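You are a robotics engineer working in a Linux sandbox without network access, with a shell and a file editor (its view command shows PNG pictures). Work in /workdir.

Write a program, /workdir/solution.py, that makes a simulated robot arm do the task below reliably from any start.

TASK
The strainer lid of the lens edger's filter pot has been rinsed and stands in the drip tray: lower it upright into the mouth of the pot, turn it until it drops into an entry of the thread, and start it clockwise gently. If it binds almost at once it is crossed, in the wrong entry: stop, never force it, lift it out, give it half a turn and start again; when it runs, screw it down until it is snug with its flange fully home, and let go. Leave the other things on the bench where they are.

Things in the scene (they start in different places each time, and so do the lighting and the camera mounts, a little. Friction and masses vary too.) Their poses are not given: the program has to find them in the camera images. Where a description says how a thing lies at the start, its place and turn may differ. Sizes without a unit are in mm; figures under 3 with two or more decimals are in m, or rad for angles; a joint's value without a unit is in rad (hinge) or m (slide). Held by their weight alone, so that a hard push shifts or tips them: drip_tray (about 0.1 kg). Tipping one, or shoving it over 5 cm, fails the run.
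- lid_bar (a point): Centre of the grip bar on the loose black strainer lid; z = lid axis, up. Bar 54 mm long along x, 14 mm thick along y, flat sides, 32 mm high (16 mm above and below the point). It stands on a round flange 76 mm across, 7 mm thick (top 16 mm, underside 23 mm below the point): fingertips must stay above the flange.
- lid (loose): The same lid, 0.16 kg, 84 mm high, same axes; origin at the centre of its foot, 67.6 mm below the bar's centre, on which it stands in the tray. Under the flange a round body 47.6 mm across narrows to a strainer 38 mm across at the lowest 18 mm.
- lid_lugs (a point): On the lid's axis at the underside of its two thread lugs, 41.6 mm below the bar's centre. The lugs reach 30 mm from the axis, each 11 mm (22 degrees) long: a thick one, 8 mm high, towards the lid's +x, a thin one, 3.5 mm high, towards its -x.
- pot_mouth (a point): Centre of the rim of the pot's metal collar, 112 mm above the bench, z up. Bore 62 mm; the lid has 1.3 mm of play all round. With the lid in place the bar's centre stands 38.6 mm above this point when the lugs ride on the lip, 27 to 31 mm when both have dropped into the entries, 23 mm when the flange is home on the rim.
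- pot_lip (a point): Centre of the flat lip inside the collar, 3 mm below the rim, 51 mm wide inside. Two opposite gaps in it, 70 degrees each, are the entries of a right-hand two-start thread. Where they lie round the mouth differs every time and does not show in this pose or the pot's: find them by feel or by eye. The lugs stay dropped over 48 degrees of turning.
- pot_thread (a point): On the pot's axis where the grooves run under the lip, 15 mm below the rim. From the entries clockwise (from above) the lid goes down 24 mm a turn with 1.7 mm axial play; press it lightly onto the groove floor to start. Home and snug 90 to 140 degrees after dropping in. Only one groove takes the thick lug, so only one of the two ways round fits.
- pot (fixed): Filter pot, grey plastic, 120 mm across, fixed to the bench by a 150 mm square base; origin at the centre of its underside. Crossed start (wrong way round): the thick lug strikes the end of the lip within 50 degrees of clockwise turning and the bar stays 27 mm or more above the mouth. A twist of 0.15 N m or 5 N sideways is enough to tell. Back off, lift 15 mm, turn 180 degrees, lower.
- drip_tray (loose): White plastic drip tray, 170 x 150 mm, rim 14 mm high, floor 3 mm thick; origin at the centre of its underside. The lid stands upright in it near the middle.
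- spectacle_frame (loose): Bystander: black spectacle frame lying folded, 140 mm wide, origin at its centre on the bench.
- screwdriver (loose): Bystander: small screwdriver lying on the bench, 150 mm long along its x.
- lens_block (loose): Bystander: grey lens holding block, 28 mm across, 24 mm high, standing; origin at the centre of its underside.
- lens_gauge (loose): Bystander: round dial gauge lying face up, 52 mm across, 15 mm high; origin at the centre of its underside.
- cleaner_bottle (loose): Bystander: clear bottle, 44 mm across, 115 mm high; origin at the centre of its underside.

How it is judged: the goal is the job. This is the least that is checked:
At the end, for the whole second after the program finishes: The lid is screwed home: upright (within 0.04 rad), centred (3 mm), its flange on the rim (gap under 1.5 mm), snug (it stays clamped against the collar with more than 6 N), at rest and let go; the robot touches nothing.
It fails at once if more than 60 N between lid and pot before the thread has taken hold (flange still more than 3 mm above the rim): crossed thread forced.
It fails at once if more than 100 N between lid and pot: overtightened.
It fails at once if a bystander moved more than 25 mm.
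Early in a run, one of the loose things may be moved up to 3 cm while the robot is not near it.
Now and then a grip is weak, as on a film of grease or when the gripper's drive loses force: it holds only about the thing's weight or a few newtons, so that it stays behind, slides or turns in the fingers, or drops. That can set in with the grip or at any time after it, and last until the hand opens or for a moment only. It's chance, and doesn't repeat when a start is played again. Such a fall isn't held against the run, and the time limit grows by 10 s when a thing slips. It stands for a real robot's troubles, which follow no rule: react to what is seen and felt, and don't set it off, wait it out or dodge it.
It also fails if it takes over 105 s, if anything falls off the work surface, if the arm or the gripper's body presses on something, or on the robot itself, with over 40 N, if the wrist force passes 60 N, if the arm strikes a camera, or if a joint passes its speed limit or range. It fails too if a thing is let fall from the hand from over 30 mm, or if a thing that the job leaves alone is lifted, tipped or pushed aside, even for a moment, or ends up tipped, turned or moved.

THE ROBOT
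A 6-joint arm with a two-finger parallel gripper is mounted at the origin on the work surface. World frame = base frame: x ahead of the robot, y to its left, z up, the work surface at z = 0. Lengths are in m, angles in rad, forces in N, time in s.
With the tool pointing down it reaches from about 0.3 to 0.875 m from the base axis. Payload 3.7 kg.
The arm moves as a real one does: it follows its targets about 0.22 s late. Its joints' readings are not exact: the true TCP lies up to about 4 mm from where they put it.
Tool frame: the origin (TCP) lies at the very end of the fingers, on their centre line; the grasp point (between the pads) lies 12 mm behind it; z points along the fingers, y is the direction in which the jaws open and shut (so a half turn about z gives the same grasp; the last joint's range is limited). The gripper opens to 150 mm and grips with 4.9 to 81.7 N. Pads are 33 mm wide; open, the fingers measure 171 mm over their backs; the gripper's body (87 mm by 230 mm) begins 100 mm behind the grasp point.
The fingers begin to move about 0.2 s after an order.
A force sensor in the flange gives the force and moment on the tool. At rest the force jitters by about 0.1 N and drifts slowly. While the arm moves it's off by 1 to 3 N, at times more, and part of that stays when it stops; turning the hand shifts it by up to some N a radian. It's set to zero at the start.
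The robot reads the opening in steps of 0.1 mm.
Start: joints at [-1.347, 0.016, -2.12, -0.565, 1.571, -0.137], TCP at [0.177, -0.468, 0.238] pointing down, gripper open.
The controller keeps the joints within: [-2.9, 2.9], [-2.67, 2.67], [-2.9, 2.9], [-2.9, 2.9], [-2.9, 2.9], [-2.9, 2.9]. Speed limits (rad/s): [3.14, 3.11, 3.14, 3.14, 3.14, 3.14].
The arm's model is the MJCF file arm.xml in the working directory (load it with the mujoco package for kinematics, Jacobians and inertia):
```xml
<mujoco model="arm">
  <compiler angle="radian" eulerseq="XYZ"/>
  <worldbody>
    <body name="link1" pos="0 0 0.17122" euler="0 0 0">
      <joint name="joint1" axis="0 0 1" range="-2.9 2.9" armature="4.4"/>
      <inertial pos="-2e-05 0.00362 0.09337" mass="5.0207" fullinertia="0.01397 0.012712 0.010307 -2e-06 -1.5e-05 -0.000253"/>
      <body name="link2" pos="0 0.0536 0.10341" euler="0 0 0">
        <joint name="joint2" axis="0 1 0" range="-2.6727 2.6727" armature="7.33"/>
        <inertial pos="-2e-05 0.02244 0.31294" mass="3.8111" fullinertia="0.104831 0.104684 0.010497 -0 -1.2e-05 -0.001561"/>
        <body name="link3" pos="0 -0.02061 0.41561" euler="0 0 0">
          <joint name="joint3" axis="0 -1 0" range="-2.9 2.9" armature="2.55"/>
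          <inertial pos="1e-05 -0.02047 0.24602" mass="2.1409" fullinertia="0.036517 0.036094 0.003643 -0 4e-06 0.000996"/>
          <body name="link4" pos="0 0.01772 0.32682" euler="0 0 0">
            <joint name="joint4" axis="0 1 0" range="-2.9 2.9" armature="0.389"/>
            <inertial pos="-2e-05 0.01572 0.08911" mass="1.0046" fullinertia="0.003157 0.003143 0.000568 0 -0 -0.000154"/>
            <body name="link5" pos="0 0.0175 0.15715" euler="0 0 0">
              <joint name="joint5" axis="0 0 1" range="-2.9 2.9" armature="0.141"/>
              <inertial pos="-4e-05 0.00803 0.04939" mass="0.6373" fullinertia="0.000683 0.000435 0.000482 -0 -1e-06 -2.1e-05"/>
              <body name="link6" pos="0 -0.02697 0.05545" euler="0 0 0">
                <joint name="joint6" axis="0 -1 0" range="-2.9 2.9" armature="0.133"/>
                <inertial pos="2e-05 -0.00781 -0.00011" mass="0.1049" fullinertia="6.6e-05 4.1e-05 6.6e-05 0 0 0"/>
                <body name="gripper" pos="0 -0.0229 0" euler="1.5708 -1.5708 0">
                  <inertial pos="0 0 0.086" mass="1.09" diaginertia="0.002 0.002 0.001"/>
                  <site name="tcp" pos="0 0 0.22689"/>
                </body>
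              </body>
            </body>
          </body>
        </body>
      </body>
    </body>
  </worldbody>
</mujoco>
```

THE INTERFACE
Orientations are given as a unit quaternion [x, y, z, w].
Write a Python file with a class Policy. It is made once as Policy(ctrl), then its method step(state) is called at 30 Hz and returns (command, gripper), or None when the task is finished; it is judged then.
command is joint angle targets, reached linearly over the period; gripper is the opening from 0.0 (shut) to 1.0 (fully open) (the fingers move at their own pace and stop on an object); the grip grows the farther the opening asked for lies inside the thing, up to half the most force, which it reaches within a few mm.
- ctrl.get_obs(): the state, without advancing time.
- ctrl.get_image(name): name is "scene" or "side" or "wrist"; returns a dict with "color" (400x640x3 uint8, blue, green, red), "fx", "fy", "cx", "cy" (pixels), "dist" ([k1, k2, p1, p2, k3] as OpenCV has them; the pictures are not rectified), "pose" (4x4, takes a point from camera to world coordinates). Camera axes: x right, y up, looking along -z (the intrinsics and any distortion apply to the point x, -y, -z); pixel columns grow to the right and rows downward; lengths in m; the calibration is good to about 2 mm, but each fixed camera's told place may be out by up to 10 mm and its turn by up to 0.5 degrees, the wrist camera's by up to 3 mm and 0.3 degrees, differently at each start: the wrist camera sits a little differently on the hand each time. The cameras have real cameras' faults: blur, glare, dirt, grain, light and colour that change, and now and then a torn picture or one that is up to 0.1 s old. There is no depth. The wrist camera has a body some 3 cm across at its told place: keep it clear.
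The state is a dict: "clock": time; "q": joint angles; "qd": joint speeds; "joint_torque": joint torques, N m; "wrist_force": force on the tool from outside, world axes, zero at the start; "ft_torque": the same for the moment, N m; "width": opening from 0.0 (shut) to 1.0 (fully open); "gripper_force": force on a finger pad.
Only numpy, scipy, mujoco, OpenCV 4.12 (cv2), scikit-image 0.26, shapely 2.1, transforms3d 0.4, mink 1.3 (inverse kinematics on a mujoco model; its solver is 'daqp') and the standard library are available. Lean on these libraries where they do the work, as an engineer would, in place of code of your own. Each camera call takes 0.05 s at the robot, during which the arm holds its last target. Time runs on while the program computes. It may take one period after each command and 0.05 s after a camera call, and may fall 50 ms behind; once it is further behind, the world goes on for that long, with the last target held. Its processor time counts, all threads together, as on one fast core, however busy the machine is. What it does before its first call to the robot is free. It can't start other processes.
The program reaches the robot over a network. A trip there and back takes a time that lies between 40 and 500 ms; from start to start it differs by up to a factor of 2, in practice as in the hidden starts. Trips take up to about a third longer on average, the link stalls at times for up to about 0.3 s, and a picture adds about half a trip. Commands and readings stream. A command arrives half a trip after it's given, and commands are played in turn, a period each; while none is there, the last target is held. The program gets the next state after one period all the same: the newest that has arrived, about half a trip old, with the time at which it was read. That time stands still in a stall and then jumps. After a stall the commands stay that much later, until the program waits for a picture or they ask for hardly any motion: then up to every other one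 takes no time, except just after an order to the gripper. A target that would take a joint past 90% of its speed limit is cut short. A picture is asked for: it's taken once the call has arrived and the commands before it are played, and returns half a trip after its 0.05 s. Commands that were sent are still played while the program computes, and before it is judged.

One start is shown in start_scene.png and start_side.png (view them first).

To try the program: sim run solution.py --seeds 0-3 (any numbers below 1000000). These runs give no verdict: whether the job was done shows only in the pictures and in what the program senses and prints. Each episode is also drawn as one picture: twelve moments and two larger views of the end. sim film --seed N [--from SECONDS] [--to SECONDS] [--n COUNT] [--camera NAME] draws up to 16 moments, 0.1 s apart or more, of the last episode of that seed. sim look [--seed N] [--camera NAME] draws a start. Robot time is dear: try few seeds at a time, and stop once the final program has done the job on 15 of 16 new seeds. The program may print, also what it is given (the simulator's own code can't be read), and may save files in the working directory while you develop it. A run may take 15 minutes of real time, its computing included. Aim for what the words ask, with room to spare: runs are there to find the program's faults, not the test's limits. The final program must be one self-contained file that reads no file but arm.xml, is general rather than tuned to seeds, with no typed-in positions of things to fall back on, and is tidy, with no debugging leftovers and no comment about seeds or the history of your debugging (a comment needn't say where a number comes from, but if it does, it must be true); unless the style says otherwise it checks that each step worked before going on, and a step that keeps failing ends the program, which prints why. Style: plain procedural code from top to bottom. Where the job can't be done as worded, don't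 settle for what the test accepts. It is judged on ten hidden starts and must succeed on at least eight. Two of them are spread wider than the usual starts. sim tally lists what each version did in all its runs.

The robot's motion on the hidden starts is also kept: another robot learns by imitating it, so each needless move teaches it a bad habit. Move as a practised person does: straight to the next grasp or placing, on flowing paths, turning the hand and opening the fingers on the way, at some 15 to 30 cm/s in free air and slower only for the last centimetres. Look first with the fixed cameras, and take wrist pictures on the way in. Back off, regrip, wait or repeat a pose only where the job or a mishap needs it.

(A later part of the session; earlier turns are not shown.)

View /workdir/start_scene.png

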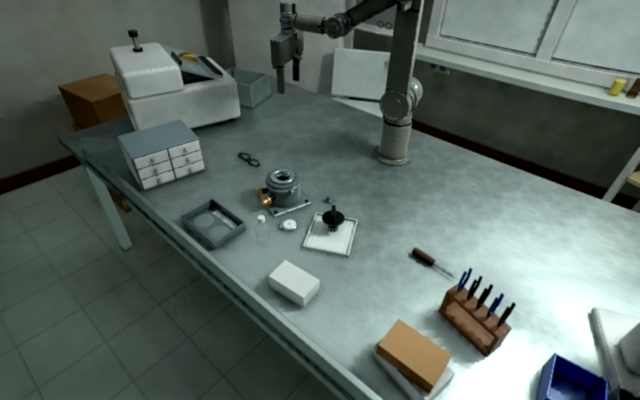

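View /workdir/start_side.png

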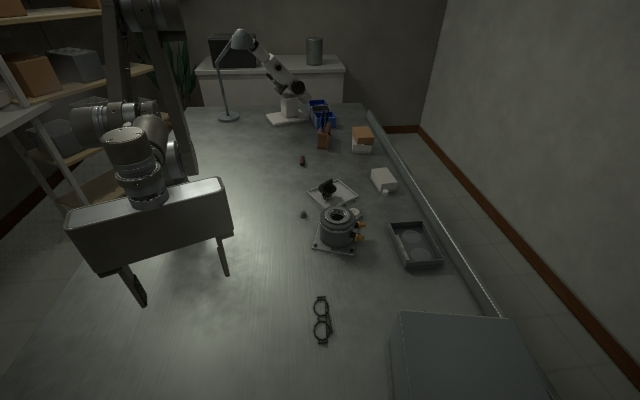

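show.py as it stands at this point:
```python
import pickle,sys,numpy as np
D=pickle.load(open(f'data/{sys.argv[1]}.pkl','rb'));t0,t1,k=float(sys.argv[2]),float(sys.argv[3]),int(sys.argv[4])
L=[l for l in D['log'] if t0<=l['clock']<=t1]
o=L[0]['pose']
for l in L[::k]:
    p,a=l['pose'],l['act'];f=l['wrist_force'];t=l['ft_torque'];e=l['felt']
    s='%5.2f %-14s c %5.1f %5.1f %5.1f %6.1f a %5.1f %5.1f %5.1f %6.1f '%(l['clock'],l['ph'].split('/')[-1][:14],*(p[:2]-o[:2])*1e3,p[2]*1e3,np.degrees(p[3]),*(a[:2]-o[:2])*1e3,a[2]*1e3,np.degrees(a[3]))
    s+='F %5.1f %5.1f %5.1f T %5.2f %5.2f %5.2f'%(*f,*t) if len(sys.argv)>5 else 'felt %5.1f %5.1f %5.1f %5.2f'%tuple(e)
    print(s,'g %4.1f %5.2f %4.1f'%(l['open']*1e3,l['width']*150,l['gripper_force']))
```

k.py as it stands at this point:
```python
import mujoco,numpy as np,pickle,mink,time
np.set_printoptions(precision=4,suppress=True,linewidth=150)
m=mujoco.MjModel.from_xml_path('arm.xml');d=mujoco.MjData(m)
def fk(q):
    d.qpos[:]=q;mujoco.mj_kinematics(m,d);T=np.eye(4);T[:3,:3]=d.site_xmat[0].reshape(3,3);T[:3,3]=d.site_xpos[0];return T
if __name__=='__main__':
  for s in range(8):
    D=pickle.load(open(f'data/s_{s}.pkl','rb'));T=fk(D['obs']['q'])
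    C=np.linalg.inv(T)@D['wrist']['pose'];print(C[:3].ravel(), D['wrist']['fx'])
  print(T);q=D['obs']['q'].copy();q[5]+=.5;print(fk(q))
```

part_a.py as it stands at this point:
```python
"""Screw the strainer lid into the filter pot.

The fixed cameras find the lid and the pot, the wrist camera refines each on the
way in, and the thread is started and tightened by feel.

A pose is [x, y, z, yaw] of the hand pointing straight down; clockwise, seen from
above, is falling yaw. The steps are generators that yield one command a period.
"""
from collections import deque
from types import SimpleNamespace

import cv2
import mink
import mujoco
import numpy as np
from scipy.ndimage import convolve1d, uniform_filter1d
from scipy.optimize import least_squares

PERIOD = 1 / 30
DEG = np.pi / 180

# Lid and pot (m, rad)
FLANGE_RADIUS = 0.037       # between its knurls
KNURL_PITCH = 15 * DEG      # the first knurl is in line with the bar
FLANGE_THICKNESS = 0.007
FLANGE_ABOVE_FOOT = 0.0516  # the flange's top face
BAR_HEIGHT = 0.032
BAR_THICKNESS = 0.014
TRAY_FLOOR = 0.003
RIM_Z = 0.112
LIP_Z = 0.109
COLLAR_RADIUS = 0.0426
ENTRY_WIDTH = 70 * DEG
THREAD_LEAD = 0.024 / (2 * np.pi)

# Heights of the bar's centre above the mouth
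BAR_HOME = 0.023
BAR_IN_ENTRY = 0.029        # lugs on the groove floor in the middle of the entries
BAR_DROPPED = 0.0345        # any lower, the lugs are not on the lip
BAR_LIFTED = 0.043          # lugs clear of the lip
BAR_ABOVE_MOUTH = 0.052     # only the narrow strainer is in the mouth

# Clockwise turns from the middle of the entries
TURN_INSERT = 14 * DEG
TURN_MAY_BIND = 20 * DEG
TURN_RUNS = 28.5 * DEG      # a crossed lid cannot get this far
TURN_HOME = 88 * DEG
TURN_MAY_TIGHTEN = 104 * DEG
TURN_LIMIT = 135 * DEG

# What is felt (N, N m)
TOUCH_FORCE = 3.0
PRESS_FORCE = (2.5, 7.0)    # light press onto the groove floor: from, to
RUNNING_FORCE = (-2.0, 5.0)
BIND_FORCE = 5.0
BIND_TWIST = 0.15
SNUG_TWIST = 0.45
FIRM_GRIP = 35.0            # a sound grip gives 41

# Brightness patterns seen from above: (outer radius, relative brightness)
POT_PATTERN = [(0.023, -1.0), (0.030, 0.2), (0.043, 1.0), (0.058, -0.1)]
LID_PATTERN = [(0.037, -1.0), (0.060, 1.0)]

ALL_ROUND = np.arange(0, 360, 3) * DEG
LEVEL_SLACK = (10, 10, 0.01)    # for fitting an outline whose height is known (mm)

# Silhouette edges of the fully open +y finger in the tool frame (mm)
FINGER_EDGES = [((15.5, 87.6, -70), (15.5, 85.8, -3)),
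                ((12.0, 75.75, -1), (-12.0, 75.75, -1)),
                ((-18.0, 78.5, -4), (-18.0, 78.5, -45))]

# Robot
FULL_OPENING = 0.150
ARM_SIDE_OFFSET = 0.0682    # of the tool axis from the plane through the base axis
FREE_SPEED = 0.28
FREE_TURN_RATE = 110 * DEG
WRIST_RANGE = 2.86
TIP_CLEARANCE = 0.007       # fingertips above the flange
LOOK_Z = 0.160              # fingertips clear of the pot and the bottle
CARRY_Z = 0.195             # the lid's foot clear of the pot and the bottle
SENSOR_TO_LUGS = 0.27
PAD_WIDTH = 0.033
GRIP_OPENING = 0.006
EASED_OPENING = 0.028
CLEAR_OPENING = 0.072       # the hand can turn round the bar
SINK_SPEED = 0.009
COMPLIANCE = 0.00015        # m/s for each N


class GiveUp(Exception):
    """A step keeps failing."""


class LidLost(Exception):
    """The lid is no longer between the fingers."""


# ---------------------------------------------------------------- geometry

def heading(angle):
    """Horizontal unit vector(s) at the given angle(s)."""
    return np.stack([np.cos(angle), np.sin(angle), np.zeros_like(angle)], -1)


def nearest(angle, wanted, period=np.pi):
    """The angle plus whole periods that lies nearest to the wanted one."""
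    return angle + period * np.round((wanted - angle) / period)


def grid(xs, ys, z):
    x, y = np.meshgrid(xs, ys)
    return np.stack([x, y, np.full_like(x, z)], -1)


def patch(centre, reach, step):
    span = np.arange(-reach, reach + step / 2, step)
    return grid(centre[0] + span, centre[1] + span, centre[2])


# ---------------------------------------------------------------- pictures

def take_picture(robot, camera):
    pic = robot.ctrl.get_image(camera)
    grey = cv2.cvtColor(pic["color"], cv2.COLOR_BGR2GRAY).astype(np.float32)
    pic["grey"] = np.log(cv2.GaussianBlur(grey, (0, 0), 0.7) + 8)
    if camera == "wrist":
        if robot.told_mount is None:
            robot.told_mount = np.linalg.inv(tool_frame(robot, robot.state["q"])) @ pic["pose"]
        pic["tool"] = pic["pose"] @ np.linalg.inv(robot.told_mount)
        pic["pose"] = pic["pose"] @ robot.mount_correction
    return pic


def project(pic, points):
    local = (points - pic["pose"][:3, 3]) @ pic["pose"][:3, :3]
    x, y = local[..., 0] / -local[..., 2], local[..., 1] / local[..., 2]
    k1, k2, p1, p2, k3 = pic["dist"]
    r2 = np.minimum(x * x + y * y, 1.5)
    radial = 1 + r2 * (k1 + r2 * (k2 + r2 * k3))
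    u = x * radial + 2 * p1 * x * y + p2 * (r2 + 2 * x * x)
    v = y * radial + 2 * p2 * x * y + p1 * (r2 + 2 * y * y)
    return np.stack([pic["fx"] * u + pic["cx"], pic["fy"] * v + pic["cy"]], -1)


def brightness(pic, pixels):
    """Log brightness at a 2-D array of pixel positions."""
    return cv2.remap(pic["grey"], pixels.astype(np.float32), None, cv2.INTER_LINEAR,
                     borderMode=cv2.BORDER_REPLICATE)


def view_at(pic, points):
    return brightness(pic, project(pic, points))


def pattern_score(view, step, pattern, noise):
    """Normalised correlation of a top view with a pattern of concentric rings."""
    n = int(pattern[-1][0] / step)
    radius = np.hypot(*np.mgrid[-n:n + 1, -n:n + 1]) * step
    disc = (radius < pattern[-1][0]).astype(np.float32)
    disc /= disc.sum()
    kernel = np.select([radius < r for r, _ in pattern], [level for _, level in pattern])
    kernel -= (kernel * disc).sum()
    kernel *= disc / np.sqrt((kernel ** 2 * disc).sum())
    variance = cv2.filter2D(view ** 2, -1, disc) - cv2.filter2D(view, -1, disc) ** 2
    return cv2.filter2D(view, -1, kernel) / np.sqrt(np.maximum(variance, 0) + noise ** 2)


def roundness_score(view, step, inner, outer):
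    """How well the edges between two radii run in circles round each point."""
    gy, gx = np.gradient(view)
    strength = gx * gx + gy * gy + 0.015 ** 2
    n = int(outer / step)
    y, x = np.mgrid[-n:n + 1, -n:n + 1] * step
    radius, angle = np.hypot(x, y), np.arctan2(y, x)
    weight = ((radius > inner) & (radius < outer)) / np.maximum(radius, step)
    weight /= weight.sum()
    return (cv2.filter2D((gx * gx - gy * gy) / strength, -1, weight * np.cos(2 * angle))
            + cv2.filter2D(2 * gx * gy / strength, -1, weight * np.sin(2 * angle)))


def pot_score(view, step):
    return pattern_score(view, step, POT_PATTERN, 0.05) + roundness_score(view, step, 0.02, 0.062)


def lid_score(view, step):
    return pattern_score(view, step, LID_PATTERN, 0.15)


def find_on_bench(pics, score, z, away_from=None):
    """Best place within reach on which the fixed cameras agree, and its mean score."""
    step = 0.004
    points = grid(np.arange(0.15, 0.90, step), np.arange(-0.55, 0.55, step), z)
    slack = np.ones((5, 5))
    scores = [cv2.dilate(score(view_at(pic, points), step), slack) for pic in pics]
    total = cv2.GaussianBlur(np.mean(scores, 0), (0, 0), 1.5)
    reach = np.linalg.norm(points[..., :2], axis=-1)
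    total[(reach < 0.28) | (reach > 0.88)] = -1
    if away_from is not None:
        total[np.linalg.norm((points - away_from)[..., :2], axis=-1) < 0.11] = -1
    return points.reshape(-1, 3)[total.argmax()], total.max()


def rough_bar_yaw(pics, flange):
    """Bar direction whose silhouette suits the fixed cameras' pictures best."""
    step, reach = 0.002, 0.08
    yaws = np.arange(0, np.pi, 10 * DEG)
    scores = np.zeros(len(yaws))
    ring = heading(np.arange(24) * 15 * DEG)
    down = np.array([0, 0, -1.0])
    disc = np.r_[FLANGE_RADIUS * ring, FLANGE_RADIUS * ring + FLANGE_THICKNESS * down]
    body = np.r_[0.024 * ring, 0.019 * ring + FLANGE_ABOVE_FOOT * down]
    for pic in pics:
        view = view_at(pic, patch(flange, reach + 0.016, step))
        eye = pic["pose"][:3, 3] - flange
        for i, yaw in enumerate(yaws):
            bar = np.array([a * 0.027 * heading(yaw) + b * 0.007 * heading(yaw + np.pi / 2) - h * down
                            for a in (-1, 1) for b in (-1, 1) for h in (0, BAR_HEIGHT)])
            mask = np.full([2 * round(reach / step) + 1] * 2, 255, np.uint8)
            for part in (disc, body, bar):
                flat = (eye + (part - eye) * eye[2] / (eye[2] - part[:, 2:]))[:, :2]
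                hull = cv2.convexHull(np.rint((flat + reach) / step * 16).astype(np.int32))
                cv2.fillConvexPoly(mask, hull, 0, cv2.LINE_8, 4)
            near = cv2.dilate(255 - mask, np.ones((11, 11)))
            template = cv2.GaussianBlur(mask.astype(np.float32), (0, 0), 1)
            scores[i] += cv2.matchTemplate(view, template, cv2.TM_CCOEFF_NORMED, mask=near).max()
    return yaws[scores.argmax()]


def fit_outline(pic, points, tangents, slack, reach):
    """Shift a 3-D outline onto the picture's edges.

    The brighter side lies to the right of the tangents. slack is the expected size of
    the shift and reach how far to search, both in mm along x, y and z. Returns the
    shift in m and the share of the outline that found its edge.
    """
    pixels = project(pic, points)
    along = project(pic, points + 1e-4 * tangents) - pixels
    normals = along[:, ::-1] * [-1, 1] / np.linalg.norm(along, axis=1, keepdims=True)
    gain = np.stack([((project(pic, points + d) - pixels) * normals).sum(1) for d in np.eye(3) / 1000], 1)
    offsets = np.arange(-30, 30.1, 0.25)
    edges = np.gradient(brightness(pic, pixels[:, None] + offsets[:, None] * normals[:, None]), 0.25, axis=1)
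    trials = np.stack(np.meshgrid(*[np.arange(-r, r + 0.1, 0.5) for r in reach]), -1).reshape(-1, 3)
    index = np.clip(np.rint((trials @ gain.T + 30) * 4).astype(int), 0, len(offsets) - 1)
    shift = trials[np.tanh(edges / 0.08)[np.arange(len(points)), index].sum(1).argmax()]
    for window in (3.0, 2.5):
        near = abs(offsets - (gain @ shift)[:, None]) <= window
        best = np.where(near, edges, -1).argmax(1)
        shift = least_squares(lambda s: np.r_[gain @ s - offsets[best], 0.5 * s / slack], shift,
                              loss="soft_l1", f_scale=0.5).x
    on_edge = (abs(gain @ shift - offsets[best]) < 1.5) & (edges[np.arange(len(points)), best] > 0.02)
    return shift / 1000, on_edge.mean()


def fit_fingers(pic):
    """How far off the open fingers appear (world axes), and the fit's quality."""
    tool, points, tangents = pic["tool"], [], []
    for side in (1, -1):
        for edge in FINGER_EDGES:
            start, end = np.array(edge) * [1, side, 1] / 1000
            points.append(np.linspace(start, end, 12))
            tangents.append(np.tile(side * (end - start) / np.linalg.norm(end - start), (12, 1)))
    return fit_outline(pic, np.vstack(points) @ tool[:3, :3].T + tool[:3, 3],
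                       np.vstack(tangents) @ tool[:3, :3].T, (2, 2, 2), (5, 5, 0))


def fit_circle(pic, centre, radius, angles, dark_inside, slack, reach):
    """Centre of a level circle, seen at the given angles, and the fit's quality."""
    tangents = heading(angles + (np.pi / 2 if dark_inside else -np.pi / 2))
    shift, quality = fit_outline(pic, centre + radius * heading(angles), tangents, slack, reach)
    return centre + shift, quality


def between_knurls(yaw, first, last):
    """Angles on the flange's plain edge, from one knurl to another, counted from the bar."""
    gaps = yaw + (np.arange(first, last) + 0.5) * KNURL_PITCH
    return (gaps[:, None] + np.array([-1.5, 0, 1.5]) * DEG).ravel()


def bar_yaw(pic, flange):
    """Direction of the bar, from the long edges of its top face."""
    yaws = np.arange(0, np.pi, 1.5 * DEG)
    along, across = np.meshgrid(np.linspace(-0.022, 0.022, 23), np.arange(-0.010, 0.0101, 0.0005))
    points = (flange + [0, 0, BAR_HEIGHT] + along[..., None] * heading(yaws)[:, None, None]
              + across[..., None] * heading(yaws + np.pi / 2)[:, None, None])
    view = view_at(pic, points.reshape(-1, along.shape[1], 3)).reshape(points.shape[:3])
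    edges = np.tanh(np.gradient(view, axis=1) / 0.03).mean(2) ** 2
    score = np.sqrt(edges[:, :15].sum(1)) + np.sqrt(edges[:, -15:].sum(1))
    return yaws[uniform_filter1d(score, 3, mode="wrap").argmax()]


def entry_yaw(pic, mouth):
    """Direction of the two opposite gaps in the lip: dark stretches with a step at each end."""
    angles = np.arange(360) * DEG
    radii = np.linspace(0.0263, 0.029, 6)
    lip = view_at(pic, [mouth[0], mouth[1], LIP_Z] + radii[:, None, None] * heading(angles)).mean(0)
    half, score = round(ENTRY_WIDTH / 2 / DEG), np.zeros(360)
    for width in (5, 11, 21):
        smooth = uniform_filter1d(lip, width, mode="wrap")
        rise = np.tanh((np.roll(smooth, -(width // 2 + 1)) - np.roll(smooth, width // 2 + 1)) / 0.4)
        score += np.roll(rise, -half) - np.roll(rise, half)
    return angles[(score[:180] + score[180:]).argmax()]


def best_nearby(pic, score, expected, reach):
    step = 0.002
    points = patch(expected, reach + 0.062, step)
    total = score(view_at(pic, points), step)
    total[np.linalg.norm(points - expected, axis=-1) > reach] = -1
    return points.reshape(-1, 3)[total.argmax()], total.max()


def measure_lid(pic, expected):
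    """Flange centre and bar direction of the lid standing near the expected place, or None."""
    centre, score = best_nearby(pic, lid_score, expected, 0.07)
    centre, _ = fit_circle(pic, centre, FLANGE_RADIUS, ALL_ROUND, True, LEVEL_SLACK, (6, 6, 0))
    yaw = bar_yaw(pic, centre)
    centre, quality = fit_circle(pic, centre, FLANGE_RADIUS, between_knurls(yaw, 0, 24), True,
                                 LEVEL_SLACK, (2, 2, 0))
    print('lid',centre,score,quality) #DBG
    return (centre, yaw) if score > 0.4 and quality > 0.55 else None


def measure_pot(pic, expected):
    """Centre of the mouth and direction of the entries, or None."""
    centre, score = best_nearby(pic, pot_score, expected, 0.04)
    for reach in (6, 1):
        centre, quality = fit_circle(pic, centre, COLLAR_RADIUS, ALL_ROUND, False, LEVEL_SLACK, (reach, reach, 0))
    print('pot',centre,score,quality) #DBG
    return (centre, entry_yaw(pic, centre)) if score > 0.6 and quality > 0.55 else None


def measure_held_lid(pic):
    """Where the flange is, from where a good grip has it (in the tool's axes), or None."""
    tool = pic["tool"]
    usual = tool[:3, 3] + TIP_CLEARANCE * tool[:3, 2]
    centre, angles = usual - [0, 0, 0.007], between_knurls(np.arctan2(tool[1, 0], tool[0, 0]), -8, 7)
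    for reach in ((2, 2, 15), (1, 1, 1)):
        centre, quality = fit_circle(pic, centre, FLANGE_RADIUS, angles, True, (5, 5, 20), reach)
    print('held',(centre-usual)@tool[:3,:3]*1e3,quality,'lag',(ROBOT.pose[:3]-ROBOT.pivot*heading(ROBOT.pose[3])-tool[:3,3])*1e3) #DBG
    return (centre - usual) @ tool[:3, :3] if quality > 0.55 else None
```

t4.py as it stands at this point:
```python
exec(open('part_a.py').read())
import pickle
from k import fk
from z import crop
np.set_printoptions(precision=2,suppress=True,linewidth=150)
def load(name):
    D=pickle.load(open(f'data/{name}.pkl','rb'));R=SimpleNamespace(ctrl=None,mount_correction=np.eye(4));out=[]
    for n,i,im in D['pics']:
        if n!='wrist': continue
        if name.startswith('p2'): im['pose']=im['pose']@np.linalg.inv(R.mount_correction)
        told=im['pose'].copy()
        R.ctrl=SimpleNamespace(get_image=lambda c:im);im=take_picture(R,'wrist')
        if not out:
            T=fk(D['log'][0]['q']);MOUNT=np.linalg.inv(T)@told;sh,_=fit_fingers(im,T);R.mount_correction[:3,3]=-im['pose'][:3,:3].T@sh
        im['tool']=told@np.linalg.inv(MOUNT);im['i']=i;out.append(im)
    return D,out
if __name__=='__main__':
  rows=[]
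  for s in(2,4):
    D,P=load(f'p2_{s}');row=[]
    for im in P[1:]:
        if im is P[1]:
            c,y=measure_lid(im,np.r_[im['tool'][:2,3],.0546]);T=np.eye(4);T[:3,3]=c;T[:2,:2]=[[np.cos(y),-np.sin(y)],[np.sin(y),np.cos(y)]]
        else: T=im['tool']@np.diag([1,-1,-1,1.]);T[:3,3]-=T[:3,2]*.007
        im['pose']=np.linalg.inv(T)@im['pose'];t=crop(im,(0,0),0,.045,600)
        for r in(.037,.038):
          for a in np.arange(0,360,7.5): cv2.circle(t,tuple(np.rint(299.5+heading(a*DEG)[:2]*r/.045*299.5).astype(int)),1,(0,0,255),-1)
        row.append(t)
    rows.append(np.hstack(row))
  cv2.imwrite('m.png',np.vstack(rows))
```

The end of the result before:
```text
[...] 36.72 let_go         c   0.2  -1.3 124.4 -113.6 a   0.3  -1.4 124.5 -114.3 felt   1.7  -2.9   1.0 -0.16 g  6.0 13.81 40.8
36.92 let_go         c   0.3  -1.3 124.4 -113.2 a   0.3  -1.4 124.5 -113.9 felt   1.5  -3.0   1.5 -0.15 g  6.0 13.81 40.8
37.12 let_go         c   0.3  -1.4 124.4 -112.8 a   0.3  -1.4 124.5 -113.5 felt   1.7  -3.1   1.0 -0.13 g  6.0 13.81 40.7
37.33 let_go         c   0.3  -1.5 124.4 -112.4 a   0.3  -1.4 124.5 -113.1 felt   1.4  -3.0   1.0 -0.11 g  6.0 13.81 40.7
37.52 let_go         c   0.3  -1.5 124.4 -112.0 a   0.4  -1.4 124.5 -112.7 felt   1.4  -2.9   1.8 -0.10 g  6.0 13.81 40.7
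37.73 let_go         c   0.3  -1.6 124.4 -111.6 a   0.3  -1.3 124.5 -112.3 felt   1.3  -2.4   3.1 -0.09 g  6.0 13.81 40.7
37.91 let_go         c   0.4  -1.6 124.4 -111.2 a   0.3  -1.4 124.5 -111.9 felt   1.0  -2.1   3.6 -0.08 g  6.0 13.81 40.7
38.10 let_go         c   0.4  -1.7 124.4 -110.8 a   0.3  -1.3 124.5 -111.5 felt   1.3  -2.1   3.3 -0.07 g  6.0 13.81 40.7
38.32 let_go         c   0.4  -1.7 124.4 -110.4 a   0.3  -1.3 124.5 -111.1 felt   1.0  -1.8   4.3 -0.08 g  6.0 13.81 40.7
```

```bash
cd /workdir; python show.py d_4 32.3 38.2 5; python show.py d_5 36 40.3 5; python show.py d_6 33 46 12
cat > t6.py <<'E'
exec(open('part_a.py').read().replace("#DBG","#").replace("    print('held'","    #").replace("    print('lid'","    #").replace("    print('pot'","    #"))
import pickle
from k import fk
np.set_printoptions(precision=2,suppress=True,linewidth=150)
def load(name):
    D=pickle.load(open(f'data/{name}.pkl','rb'));R=SimpleNamespace(ctrl=None,mount_correction=np.eye(4),told_mount=None,state=D['log'][0]);out=[]
    for n,i,im in D['pics']:
        R.ctrl=SimpleNamespace(get_image=lambda c:im);im=take_picture(R,n);im['name']=n;im['i']=i
        if not out:
            sh,_=fit_fingers(im);R.mount_correction[:3,3]=-im['pose'][:3,:3].T@sh
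        out.append(im)
    return D,out
tool_frame=lambda r,q:fk(q)
if __name__=='__main__':
  for s in range(8):
    D,P=load(f'd_{s}')
    for R in (.037,.0367):
        FLANGE_RADIUS=R
        print(s,R,[o*1e3 for o in [measure_held_lid(p) for p in P[4:7]] if o is not None])
E
python t6.py
```

```text
32.32 close_fingers  c   0.0   0.0 127.0   27.9 a   0.4   0.1 126.6   20.9 felt   0.1  -0.3   1.1  0.03 g  6.0 71.98  0.0
32.49 close_fingers  c   0.0   0.0 127.0   27.9 a   0.4   0.1 126.6   26.3 felt   0.1  -0.3   0.7  0.02 g  6.0 71.98  0.0
32.64 close_fingers  c   0.0   0.0 127.0   27.9 a   0.2   0.1 126.7   27.5 felt   0.2  -0.3   1.5  0.04 g  6.0 56.99  0.0
32.83 close_fingers  c   0.0   0.0 127.0   27.9 a   0.1   0.0 126.9   27.8 felt   0.1  -0.3   1.9  0.03 g  6.0 25.13  0.0
32.98 run_down       c   0.0   0.0 127.0   27.0 a   0.0   0.0 127.0   27.8 felt   0.1   0.2  -0.4 -0.01 g  6.0 13.81 40.8
33.16 run_down       c   0.0   0.0 126.9   23.5 a   0.0   0.0 127.0   27.9 felt   0.2   0.3  -0.4  0.01 g  6.0 13.81 40.8
33.33 run_down       c   0.0   0.0 126.9   17.5 a  -0.0  -0.0 127.0   27.4 felt   0.4  -0.0  -0.5  0.01 g  6.0 13.81 40.8
33.49 run_down       c   0.0   0.0 126.9   13.0 a  -0.0  -0.1 126.9   25.4 felt   0.5   0.0  -2.0  0.01 g  6.0 13.81 40.8
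33.66 run_down       c   0.0   0.0 126.9   10.8 a  -0.0  -0.2 126.9   21.1 felt  -0.0  -0.3  -0.9  0.00 g  6.0 13.81 40.8
33.83 tighten        c   0.0   0.0 126.9    9.9 a  -0.0  -0.3 126.9   16.0 felt   0.0  -0.4  -0.5  0.01 g  6.0 13.81 40.8
33.84 tighten        c   0.0   0.0 126.9    9.4 a   0.0  -0.3 126.9   15.6 felt   0.2  -0.3  -1.0 -0.00 g  6.0 13.81 40.8
34.16 tighten        c   0.0   0.0 126.9    9.0 a   0.1  -0.4 126.9   10.8 felt   0.7  -0.2  -1.3 -0.01 g  6.0 13.81 40.8
34.33 tighten        c   0.0   0.0 126.9    8.2 a   0.1  -0.4 126.9   10.2 felt   0.6  -0.2  -1.0  0.01 g  6.0 13.81 40.8
34.48 tighten        c   0.0   0.0 126.9    7.5 a   0.1  -0.4 126.9    9.7 felt   0.6  -0.2  -1.8 -0.01 g  6.0 13.81 40.8
34.65 tighten        c   0.0   0.0 126.9    6.7 a   0.1  -0.4 126.9    9.1 felt   0.5  -0.3  -0.7  0.00 g  6.0 13.81 40.8
34.82 tighten        c   0.0   0.0 126.9    6.0 a   0.0  -0.2 126.9    8.4 felt   0.4  -0.3  -1.9 -0.02 g  6.0 13.81 40.8
34.95 tighten        c   0.0   0.0 126.9    5.2 a  -0.0  -0.1 126.9    7.8 felt   0.3  -0.3  -1.3 -0.01 g  6.0 13.81 40.8
35.15 tighten        c   0.0   0.0 126.9    4.5 a  -0.1  -0.0 126.9    6.9 felt   0.2  -0.3  -0.8  0.01 g  6.0 13.81 40.8
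35.32 tighten        c   0.0   0.0 126.9    3.7 a  -0.1  -0.0 126.9    6.2 felt   0.1  -0.4  -0.8 -0.01 g  6.0 13.81 40.8
35.44 tighten        c   0.0   0.0 126.9    3.0 a  -0.1  -0.0 126.9    5.6 felt   0.0  -0.4  -1.0  0.01 g  6.0 13.81 40.8
35.66 tighten        c   0.0   0.0 126.9    2.2 a  -0.1  -0.0 126.9    4.6 felt  -0.1  -0.3  -0.9 -0.00 g  6.0 13.81 40.8
35.83 tighten        c   0.0   0.0 126.9    1.5 a  -0.1   0.0 126.9    3.9 felt  -0.1  -0.2  -1.1  0.00 g  6.0 13.81 40.8
35.98 tighten        c   0.0   0.0 126.9    0.7 a  -0.1   0.1 126.9    3.2 felt  -0.0   0.1  -1.5  0.03 g  6.0 13.81 40.8
36.15 tighten        c   0.0   0.0 126.9   -0.0 a  -0.1   0.1 126.9    2.4 felt   0.3   0.5  -2.7  0.07 g  6.0 13.81 40.8
36.31 tighten        c   0.0   0.0 126.9   -0.8 a  -0.2   0.2 126.9    1.7 felt   0.7   0.8  -3.3  0.11 g  6.0 13.81 40.8
36.48 tighten        c   0.0   0.0 126.8   -1.4 a  -0.2   0.2 126.8    0.9 felt   1.2   1.1  -5.1  0.17 g  6.0 13.81 40.8
36.66 tighten        c   0.0   0.0 126.7   -2.0 a  -0.1   0.2 126.8    0.1 felt   0.4   0.9  -4.4  0.20 g  6.0 13.81 40.8
36.82 tighten        c   0.0   0.0 126.7   -2.4 a  -0.1   0.2 126.8   -0.6 felt  -0.0   0.5  -4.2  0.28 g  6.0 13.81 40.9
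36.98 open_fingers   c   0.0   0.0 126.6   -1.2 a  -0.1   0.1 126.8   -1.2 felt  -0.7   0.2  -3.9  0.46 g 28.0 13.81 40.9
37.16 open_fingers   c   0.0   0.0 126.6   -1.2 a  -0.1   0.1 126.8   -1.8 felt  -1.5   0.2  -3.8  0.56 g 28.0 13.81 40.9
37.27 open_fingers   c   0.0   0.0 126.6   -1.2 a  -0.1   0.1 126.8   -2.2 felt  -2.1   0.3  -2.3  0.60 g 28.0 13.81 40.9
37.48 open_fingers   c   0.0   0.0 126.6   -1.2 a  -0.1   0.1 126.8   -2.0 felt  -2.6   0.3  -1.8  0.13 g 28.0 13.81 40.9
37.66 hold           c   0.0   0.0 126.6   -1.2 a   0.6  -0.1 127.3   -1.4 felt  -0.1  -0.1  -0.7 -0.03 g 28.0 27.14  0.0
37.81 hold           c   0.0   0.0 126.6   -1.2 a   0.6  -0.0 127.3   -1.3 felt  -0.1  -0.0  -1.3 -0.02 g 28.0 27.97  0.0
37.98 hold           c   0.0   0.0 126.6   -1.2 a   0.6   0.1 127.1   -1.2 felt  -0.1  -0.1  -1.0 -0.01 g 28.0 27.97  0.0
38.16 hold           c   0.0   0.0 126.6   -1.2 a   0.5   0.1 127.1   -1.2 felt  -0.1  -0.1  -1.1 -0.03 g 28.0 27.97  0.0
36.02 tighten        c   0.0   0.0 131.4  -92.3 a   0.6   1.1 131.5  -90.0 felt   5.4   1.5   2.3  0.00 g  6.0 13.81 40.8
36.16 tighten        c   0.1   0.0 131.4  -93.1 a   0.6   1.0 131.5  -90.8 felt   5.6   2.1   1.9  0.00 g  6.0 13.81 40.8
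36.33 tighten        c   0.2   0.1 131.4  -93.8 a   0.8   1.0 131.5  -91.5 felt   5.3   2.3   2.8  0.01 g  6.0 13.81 40.8
36.52 tighten        c   0.4   0.1 131.4  -94.6 a   0.8   0.9 131.5  -92.4 felt   5.5   2.5   2.4 -0.03 g  6.0 13.81 40.8
36.68 tighten        c   0.5   0.2 131.4  -95.3 a   0.9   0.9 131.5  -93.2 felt   5.1   2.6   2.2 -0.01 g  6.0 13.81 40.8
36.83 tighten        c   0.6   0.2 131.4  -96.1 a   1.0   0.9 131.5  -93.8 felt   4.9   2.6   2.6 -0.02 g  6.0 13.81 40.8
37.00 tighten        c   0.7   0.2 131.4  -96.8 a   1.0   0.9 131.5  -94.6 felt   4.8   2.8   2.6 -0.00 g  6.0 13.81 40.8
37.17 tighten        c   0.8   0.3 131.4  -97.6 a   1.1   0.9 131.5  -95.3 felt   4.7   3.1   2.6  0.01 g  6.0 13.81 40.8
37.19 tighten        c   0.8   0.3 131.4  -98.0 a   1.1   0.9 131.5  -95.4 felt   4.7   3.1   2.9 -0.01 g  6.0 13.81 40.8
37.51 tighten        c   0.9   0.4 131.4  -98.6 a   1.2   0.9 131.5  -96.8 felt   4.5   3.3   3.5 -0.02 g  6.0 13.81 40.8
37.69 tighten        c   1.0   0.5 131.4  -99.4 a   1.2   0.9 131.5  -97.2 felt   4.6   3.3   3.6 -0.02 g  6.0 13.81 40.8
37.86 tighten        c   1.1   0.5 131.4 -100.1 a   1.3   0.9 131.5  -97.7 felt   4.5   3.5   3.3 -0.01 g  6.0 13.81 40.8
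38.02 tighten        c   1.2   0.6 131.4 -100.9 a   1.3   0.9 131.5  -98.3 felt   4.6   3.5   3.7  0.01 g  6.0 13.81 40.8
38.17 tighten        c   1.3   0.7 131.4 -101.6 a   1.4   0.9 131.5  -99.0 felt   4.7   3.4   3.4  0.05 g  6.0 13.81 40.8
38.35 tighten        c   1.4   0.7 131.4 -102.4 a   1.5   0.9 131.5  -99.8 felt   5.0   2.7   2.5  0.08 g  6.0 13.81 40.8
38.52 tighten        c   1.5   0.8 131.4 -103.1 a   1.6   1.0 131.5 -100.6 felt   5.9   2.1   1.9  0.12 g  6.0 13.81 40.8
38.69 tighten        c   1.7   0.8 131.4 -103.7 a   1.7   1.0 131.4 -101.3 felt   6.3   1.5   1.0  0.22 g  6.0 13.81 40.8
38.81 tighten        c   1.8   0.8 131.4 -104.1 a   1.8   1.0 131.4 -101.8 felt   6.6   1.1   0.2  0.27 g  6.0 13.81 40.8
39.02 tighten        c   2.0   0.8 131.4 -104.4 a   1.9   1.0 131.4 -102.8 felt   6.6   0.9   0.2  0.42 g  6.0 13.81 40.8
39.18 open_fingers   c   2.0   0.8 131.4 -102.9 a   2.0   1.0 131.4 -103.3 felt   6.2   0.9   1.4  0.51 g 28.0 13.81 40.8
39.36 open_fingers   c   2.0   0.8 131.4 -102.9 a   2.0   1.0 131.4 -103.8 felt   5.3   1.0   1.7  0.56 g 28.0 13.81 40.8
39.52 open_fingers   c   2.0   0.8 131.4 -102.9 a   2.1   1.0 131.4 -104.0 felt   4.6   1.3   2.7  0.50 g 28.0 13.81 40.8
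39.68 hold           c   2.0   0.8 131.4 -102.9 a   1.2   0.7 130.8 -103.3 felt   0.4   0.8   0.2 -0.11 g 28.0 21.00  0.0
39.83 hold           c   2.0   0.8 131.4 -102.9 a   1.3   0.9 130.6 -103.0 felt   0.6   0.8   0.7 -0.08 g 28.0 27.73  0.0
40.00 hold           c   2.0   0.8 131.4 -102.9 a   1.4   1.1 130.6 -102.9 felt   0.6   0.7   1.0 -0.09 g 28.0 27.97  0.0
40.19 hold           c   2.0   0.8 131.4 -102.9 a   1.6   1.1 130.7 -102.9 felt   0.6   0.7   0.7 -0.10 g 28.0 27.97  0.0
33.01 lower_until_to c   0.0   0.0 131.4   42.2 a  -0.1   0.0 131.5   42.2 felt   0.0   0.0   0.0  0.00 g  6.0 13.92 40.6
33.38 lower_until_to c  -0.0   0.0 130.2   42.2 a   0.0   0.0 131.5   42.2 felt  -1.2  -0.3   1.6 -0.06 g  6.0 13.92 40.6
33.81 thread_runs    c  -0.2  -0.0 130.9   41.2 a   0.4   0.2 131.4   42.1 felt  -6.6  -2.0  10.7 -0.08 g  6.0 13.92 40.6
34.21 thread_runs    c  -0.4  -0.1 131.0   40.0 a   0.4   0.2 131.4   41.2 felt  -2.7  -1.8   6.1  0.09 g  6.0 13.92 40.6
34.60 thread_runs    c  -0.5  -0.1 130.9   38.8 a   0.4   0.1 131.3   40.0 felt  -1.4  -1.4   5.8  0.05 g  6.0 13.92 40.6
35.01 thread_runs    c  -0.5  -0.2 130.8   37.6 a   0.3   0.1 131.2   38.8 felt  -0.9  -1.1   5.0  0.02 g  6.0 13.92 40.6
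35.41 thread_runs    c  -0.5  -0.2 130.7   36.4 a   0.2  -0.0 131.1   37.6 felt   0.1  -0.5   4.8  0.03 g  6.0 13.92 40.6
35.81 thread_runs    c  -0.5  -0.2 130.7   35.2 a   0.2  -0.0 131.1   36.4 felt   0.2  -0.6   4.7  0.04 g  6.0 13.92 40.6
36.19 thread_runs    c  -0.5  -0.2 130.6   34.0 a   0.1  -0.1 131.0   35.2 felt   0.1  -0.5   4.8  0.02 g  6.0 13.92 40.6
36.40 thread_runs    c  -0.5  -0.2 130.5   33.2 a   0.1  -0.1 130.9   34.6 felt   0.3  -0.4   4.3  0.06 g  6.0 13.92 40.6
37.00 thread_runs    c  -0.5  -0.2 130.4   32.0 a  -0.0  -0.1 130.9   33.3 felt   0.3  -0.4   4.6  0.06 g  6.0 13.92 40.6
37.41 thread_runs    c  -0.5  -0.2 130.4   30.8 a  -0.1  -0.2 130.8   32.2 felt   0.2  -0.3   3.9  0.05 g  6.0 13.92 40.6
37.81 thread_runs    c  -0.5  -0.2 130.3   29.6 a  -0.2  -0.2 130.7   31.0 felt   0.2  -0.4   4.5  0.05 g  6.0 13.92 40.6
38.20 thread_runs    c  -0.5  -0.2 130.2   28.4 a  -0.3  -0.2 130.6   29.8 felt   0.2  -0.3   4.3  0.06 g  6.0 13.92 40.6
38.59 thread_runs    c  -0.5  -0.2 130.1   27.2 a  -0.3  -0.2 130.5   28.6 felt   0.1  -0.4   4.9  0.03 g  6.0 13.92 40.6
38.98 thread_runs    c  -0.5  -0.2 130.0   26.0 a  -0.3  -0.2 130.5   27.5 felt  -0.3  -0.6   6.0  0.03 g  6.0 13.92 40.6
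39.41 thread_runs    c  -0.5  -0.2 130.0   24.8 a  -0.3  -0.2 130.4   26.2 felt  -0.2  -0.5   5.2  0.04 g  6.0 13.92 40.6
39.80 thread_runs    c  -0.5  -0.2 129.9   23.6 a  -0.3  -0.3 130.3   25.0 felt  -0.2  -0.6   5.4  0.03 g  6.0 13.92 40.6
40.20 thread_runs    c  -0.5  -0.2 129.8   22.4 a  -0.3  -0.3 130.2   23.8 felt  -0.1  -0.6   6.0  0.06 g  6.0 13.92 40.6
40.60 thread_runs    c  -0.5  -0.2 129.7   21.2 a  -0.3  -0.3 130.1   22.6 felt  -0.2  -0.5   5.7  0.06 g  6.0 13.92 40.6
41.00 thread_runs    c  -0.5  -0.2 129.6   20.0 a  -0.3  -0.3 130.1   21.4 felt  -0.2  -0.5   5.1  0.06 g  6.0 13.92 40.6
41.41 thread_runs    c  -0.5  -0.2 129.6   18.8 a  -0.3  -0.3 130.0   20.2 felt  -0.2  -0.6   5.6  0.08 g  6.0 13.92 40.6
41.81 thread_runs    c  -0.5  -0.2 129.5   17.6 a  -0.3  -0.3 129.9   19.0 felt  -0.3  -0.6   5.7  0.07 g  6.0 13.92 40.6
42.19 thread_runs    c  -0.5  -0.2 129.4   16.4 a  -0.3  -0.3 129.8   17.8 felt  -0.2  -0.6   5.5  0.06 g  6.0 13.92 40.6
42.61 run_down       c  -0.5  -0.2 129.3   15.1 a  -0.3  -0.3 129.7   16.6 felt  -0.2  -0.6   5.1  0.10 g  6.0 13.92 40.6
43.00 run_down       c  -0.5  -0.2 128.7    4.9 a  -0.3  -0.3 129.7   15.3 felt  -0.2  -0.7   6.0  0.02 g  6.0 13.92 40.6
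43.40 run_down       c  -0.5  -0.2 127.6  -11.1 a  -0.3  -0.3 129.1    7.6 felt  -0.2  -0.7   5.3  0.01 g  6.0 13.92 40.6
43.81                c  -0.5   1.5 128.4   -7.8 a  -0.5   1.5 128.4   -7.8 felt   0.5   6.2   5.0  0.92 g  6.0 13.92 41.1
0 0.037 [array([ 0.03, -0.  ,  2.28]), array([ 0.09, -0.15,  8.65]), array([-1.2 ,  0.03,  8.76])]
0 0.0367 [array([0.68, 0.14, 0.27]), array([0.67, 0.03, 7.13]), array([-0.52,  0.16,  6.93])]
1 0.037 [array([0.43, 0.36, 2.2 ])]
1 0.0367 [array([1.09, 0.53, 0.29])]
2 0.037 [array([0.05, 0.55, 0.73]), array([-0.09,  0.55,  1.11]), array([-3.56,  0.43,  8.41])]
2 0.0367 [array([ 0.68,  0.69, -0.9 ]), array([ 0.56,  0.7 , -0.75]), array([-3.  ,  0.56,  6.93])]
3 0.037 [array([0.69, 0.35, 2.31])]
3 0.0367 [array([1.31, 0.49, 0.87])]
4 0.037 [array([-0.03,  0.15,  2.79]), array([-0.16,  0.05,  3.07]), array([1.31, 0.03, 2.65])]
4 0.0367 [array([0.58, 0.29, 0.9 ]), array([0.46, 0.18, 1.3 ]), array([1.92, 0.19, 0.92])]
5 0.037 [array([-0.2 ,  0.6 ,  2.45]), array([-0.04,  0.56,  2.79]), array([-0.54,  0.23,  4.27])]
5 0.0367 [array([0.39, 0.76, 0.85]), array([0.61, 0.71, 0.87]), array([0.07, 0.35, 2.68])]
6 0.037 [array([0.53, 0.28, 1.89]), array([0.22, 0.21, 2.75]), array([ 0.13, -0.04,  1.73])]
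6 0.0367 [array([1.18, 0.46, 0.07]), array([0.85, 0.38, 0.95]), array([0.64, 0.13, 0.46])]
7 0.037 [array([0.36, 0.18, 3.5 ]), array([0.  , 0.08, 3.36]), array([ 1.22,  0.15, -2.8 ])]
7 0.0367 [array([1.01, 0.41, 1.31]), array([0.65, 0.26, 1.37]), array([ 1.92,  0.37, -4.94])]
```

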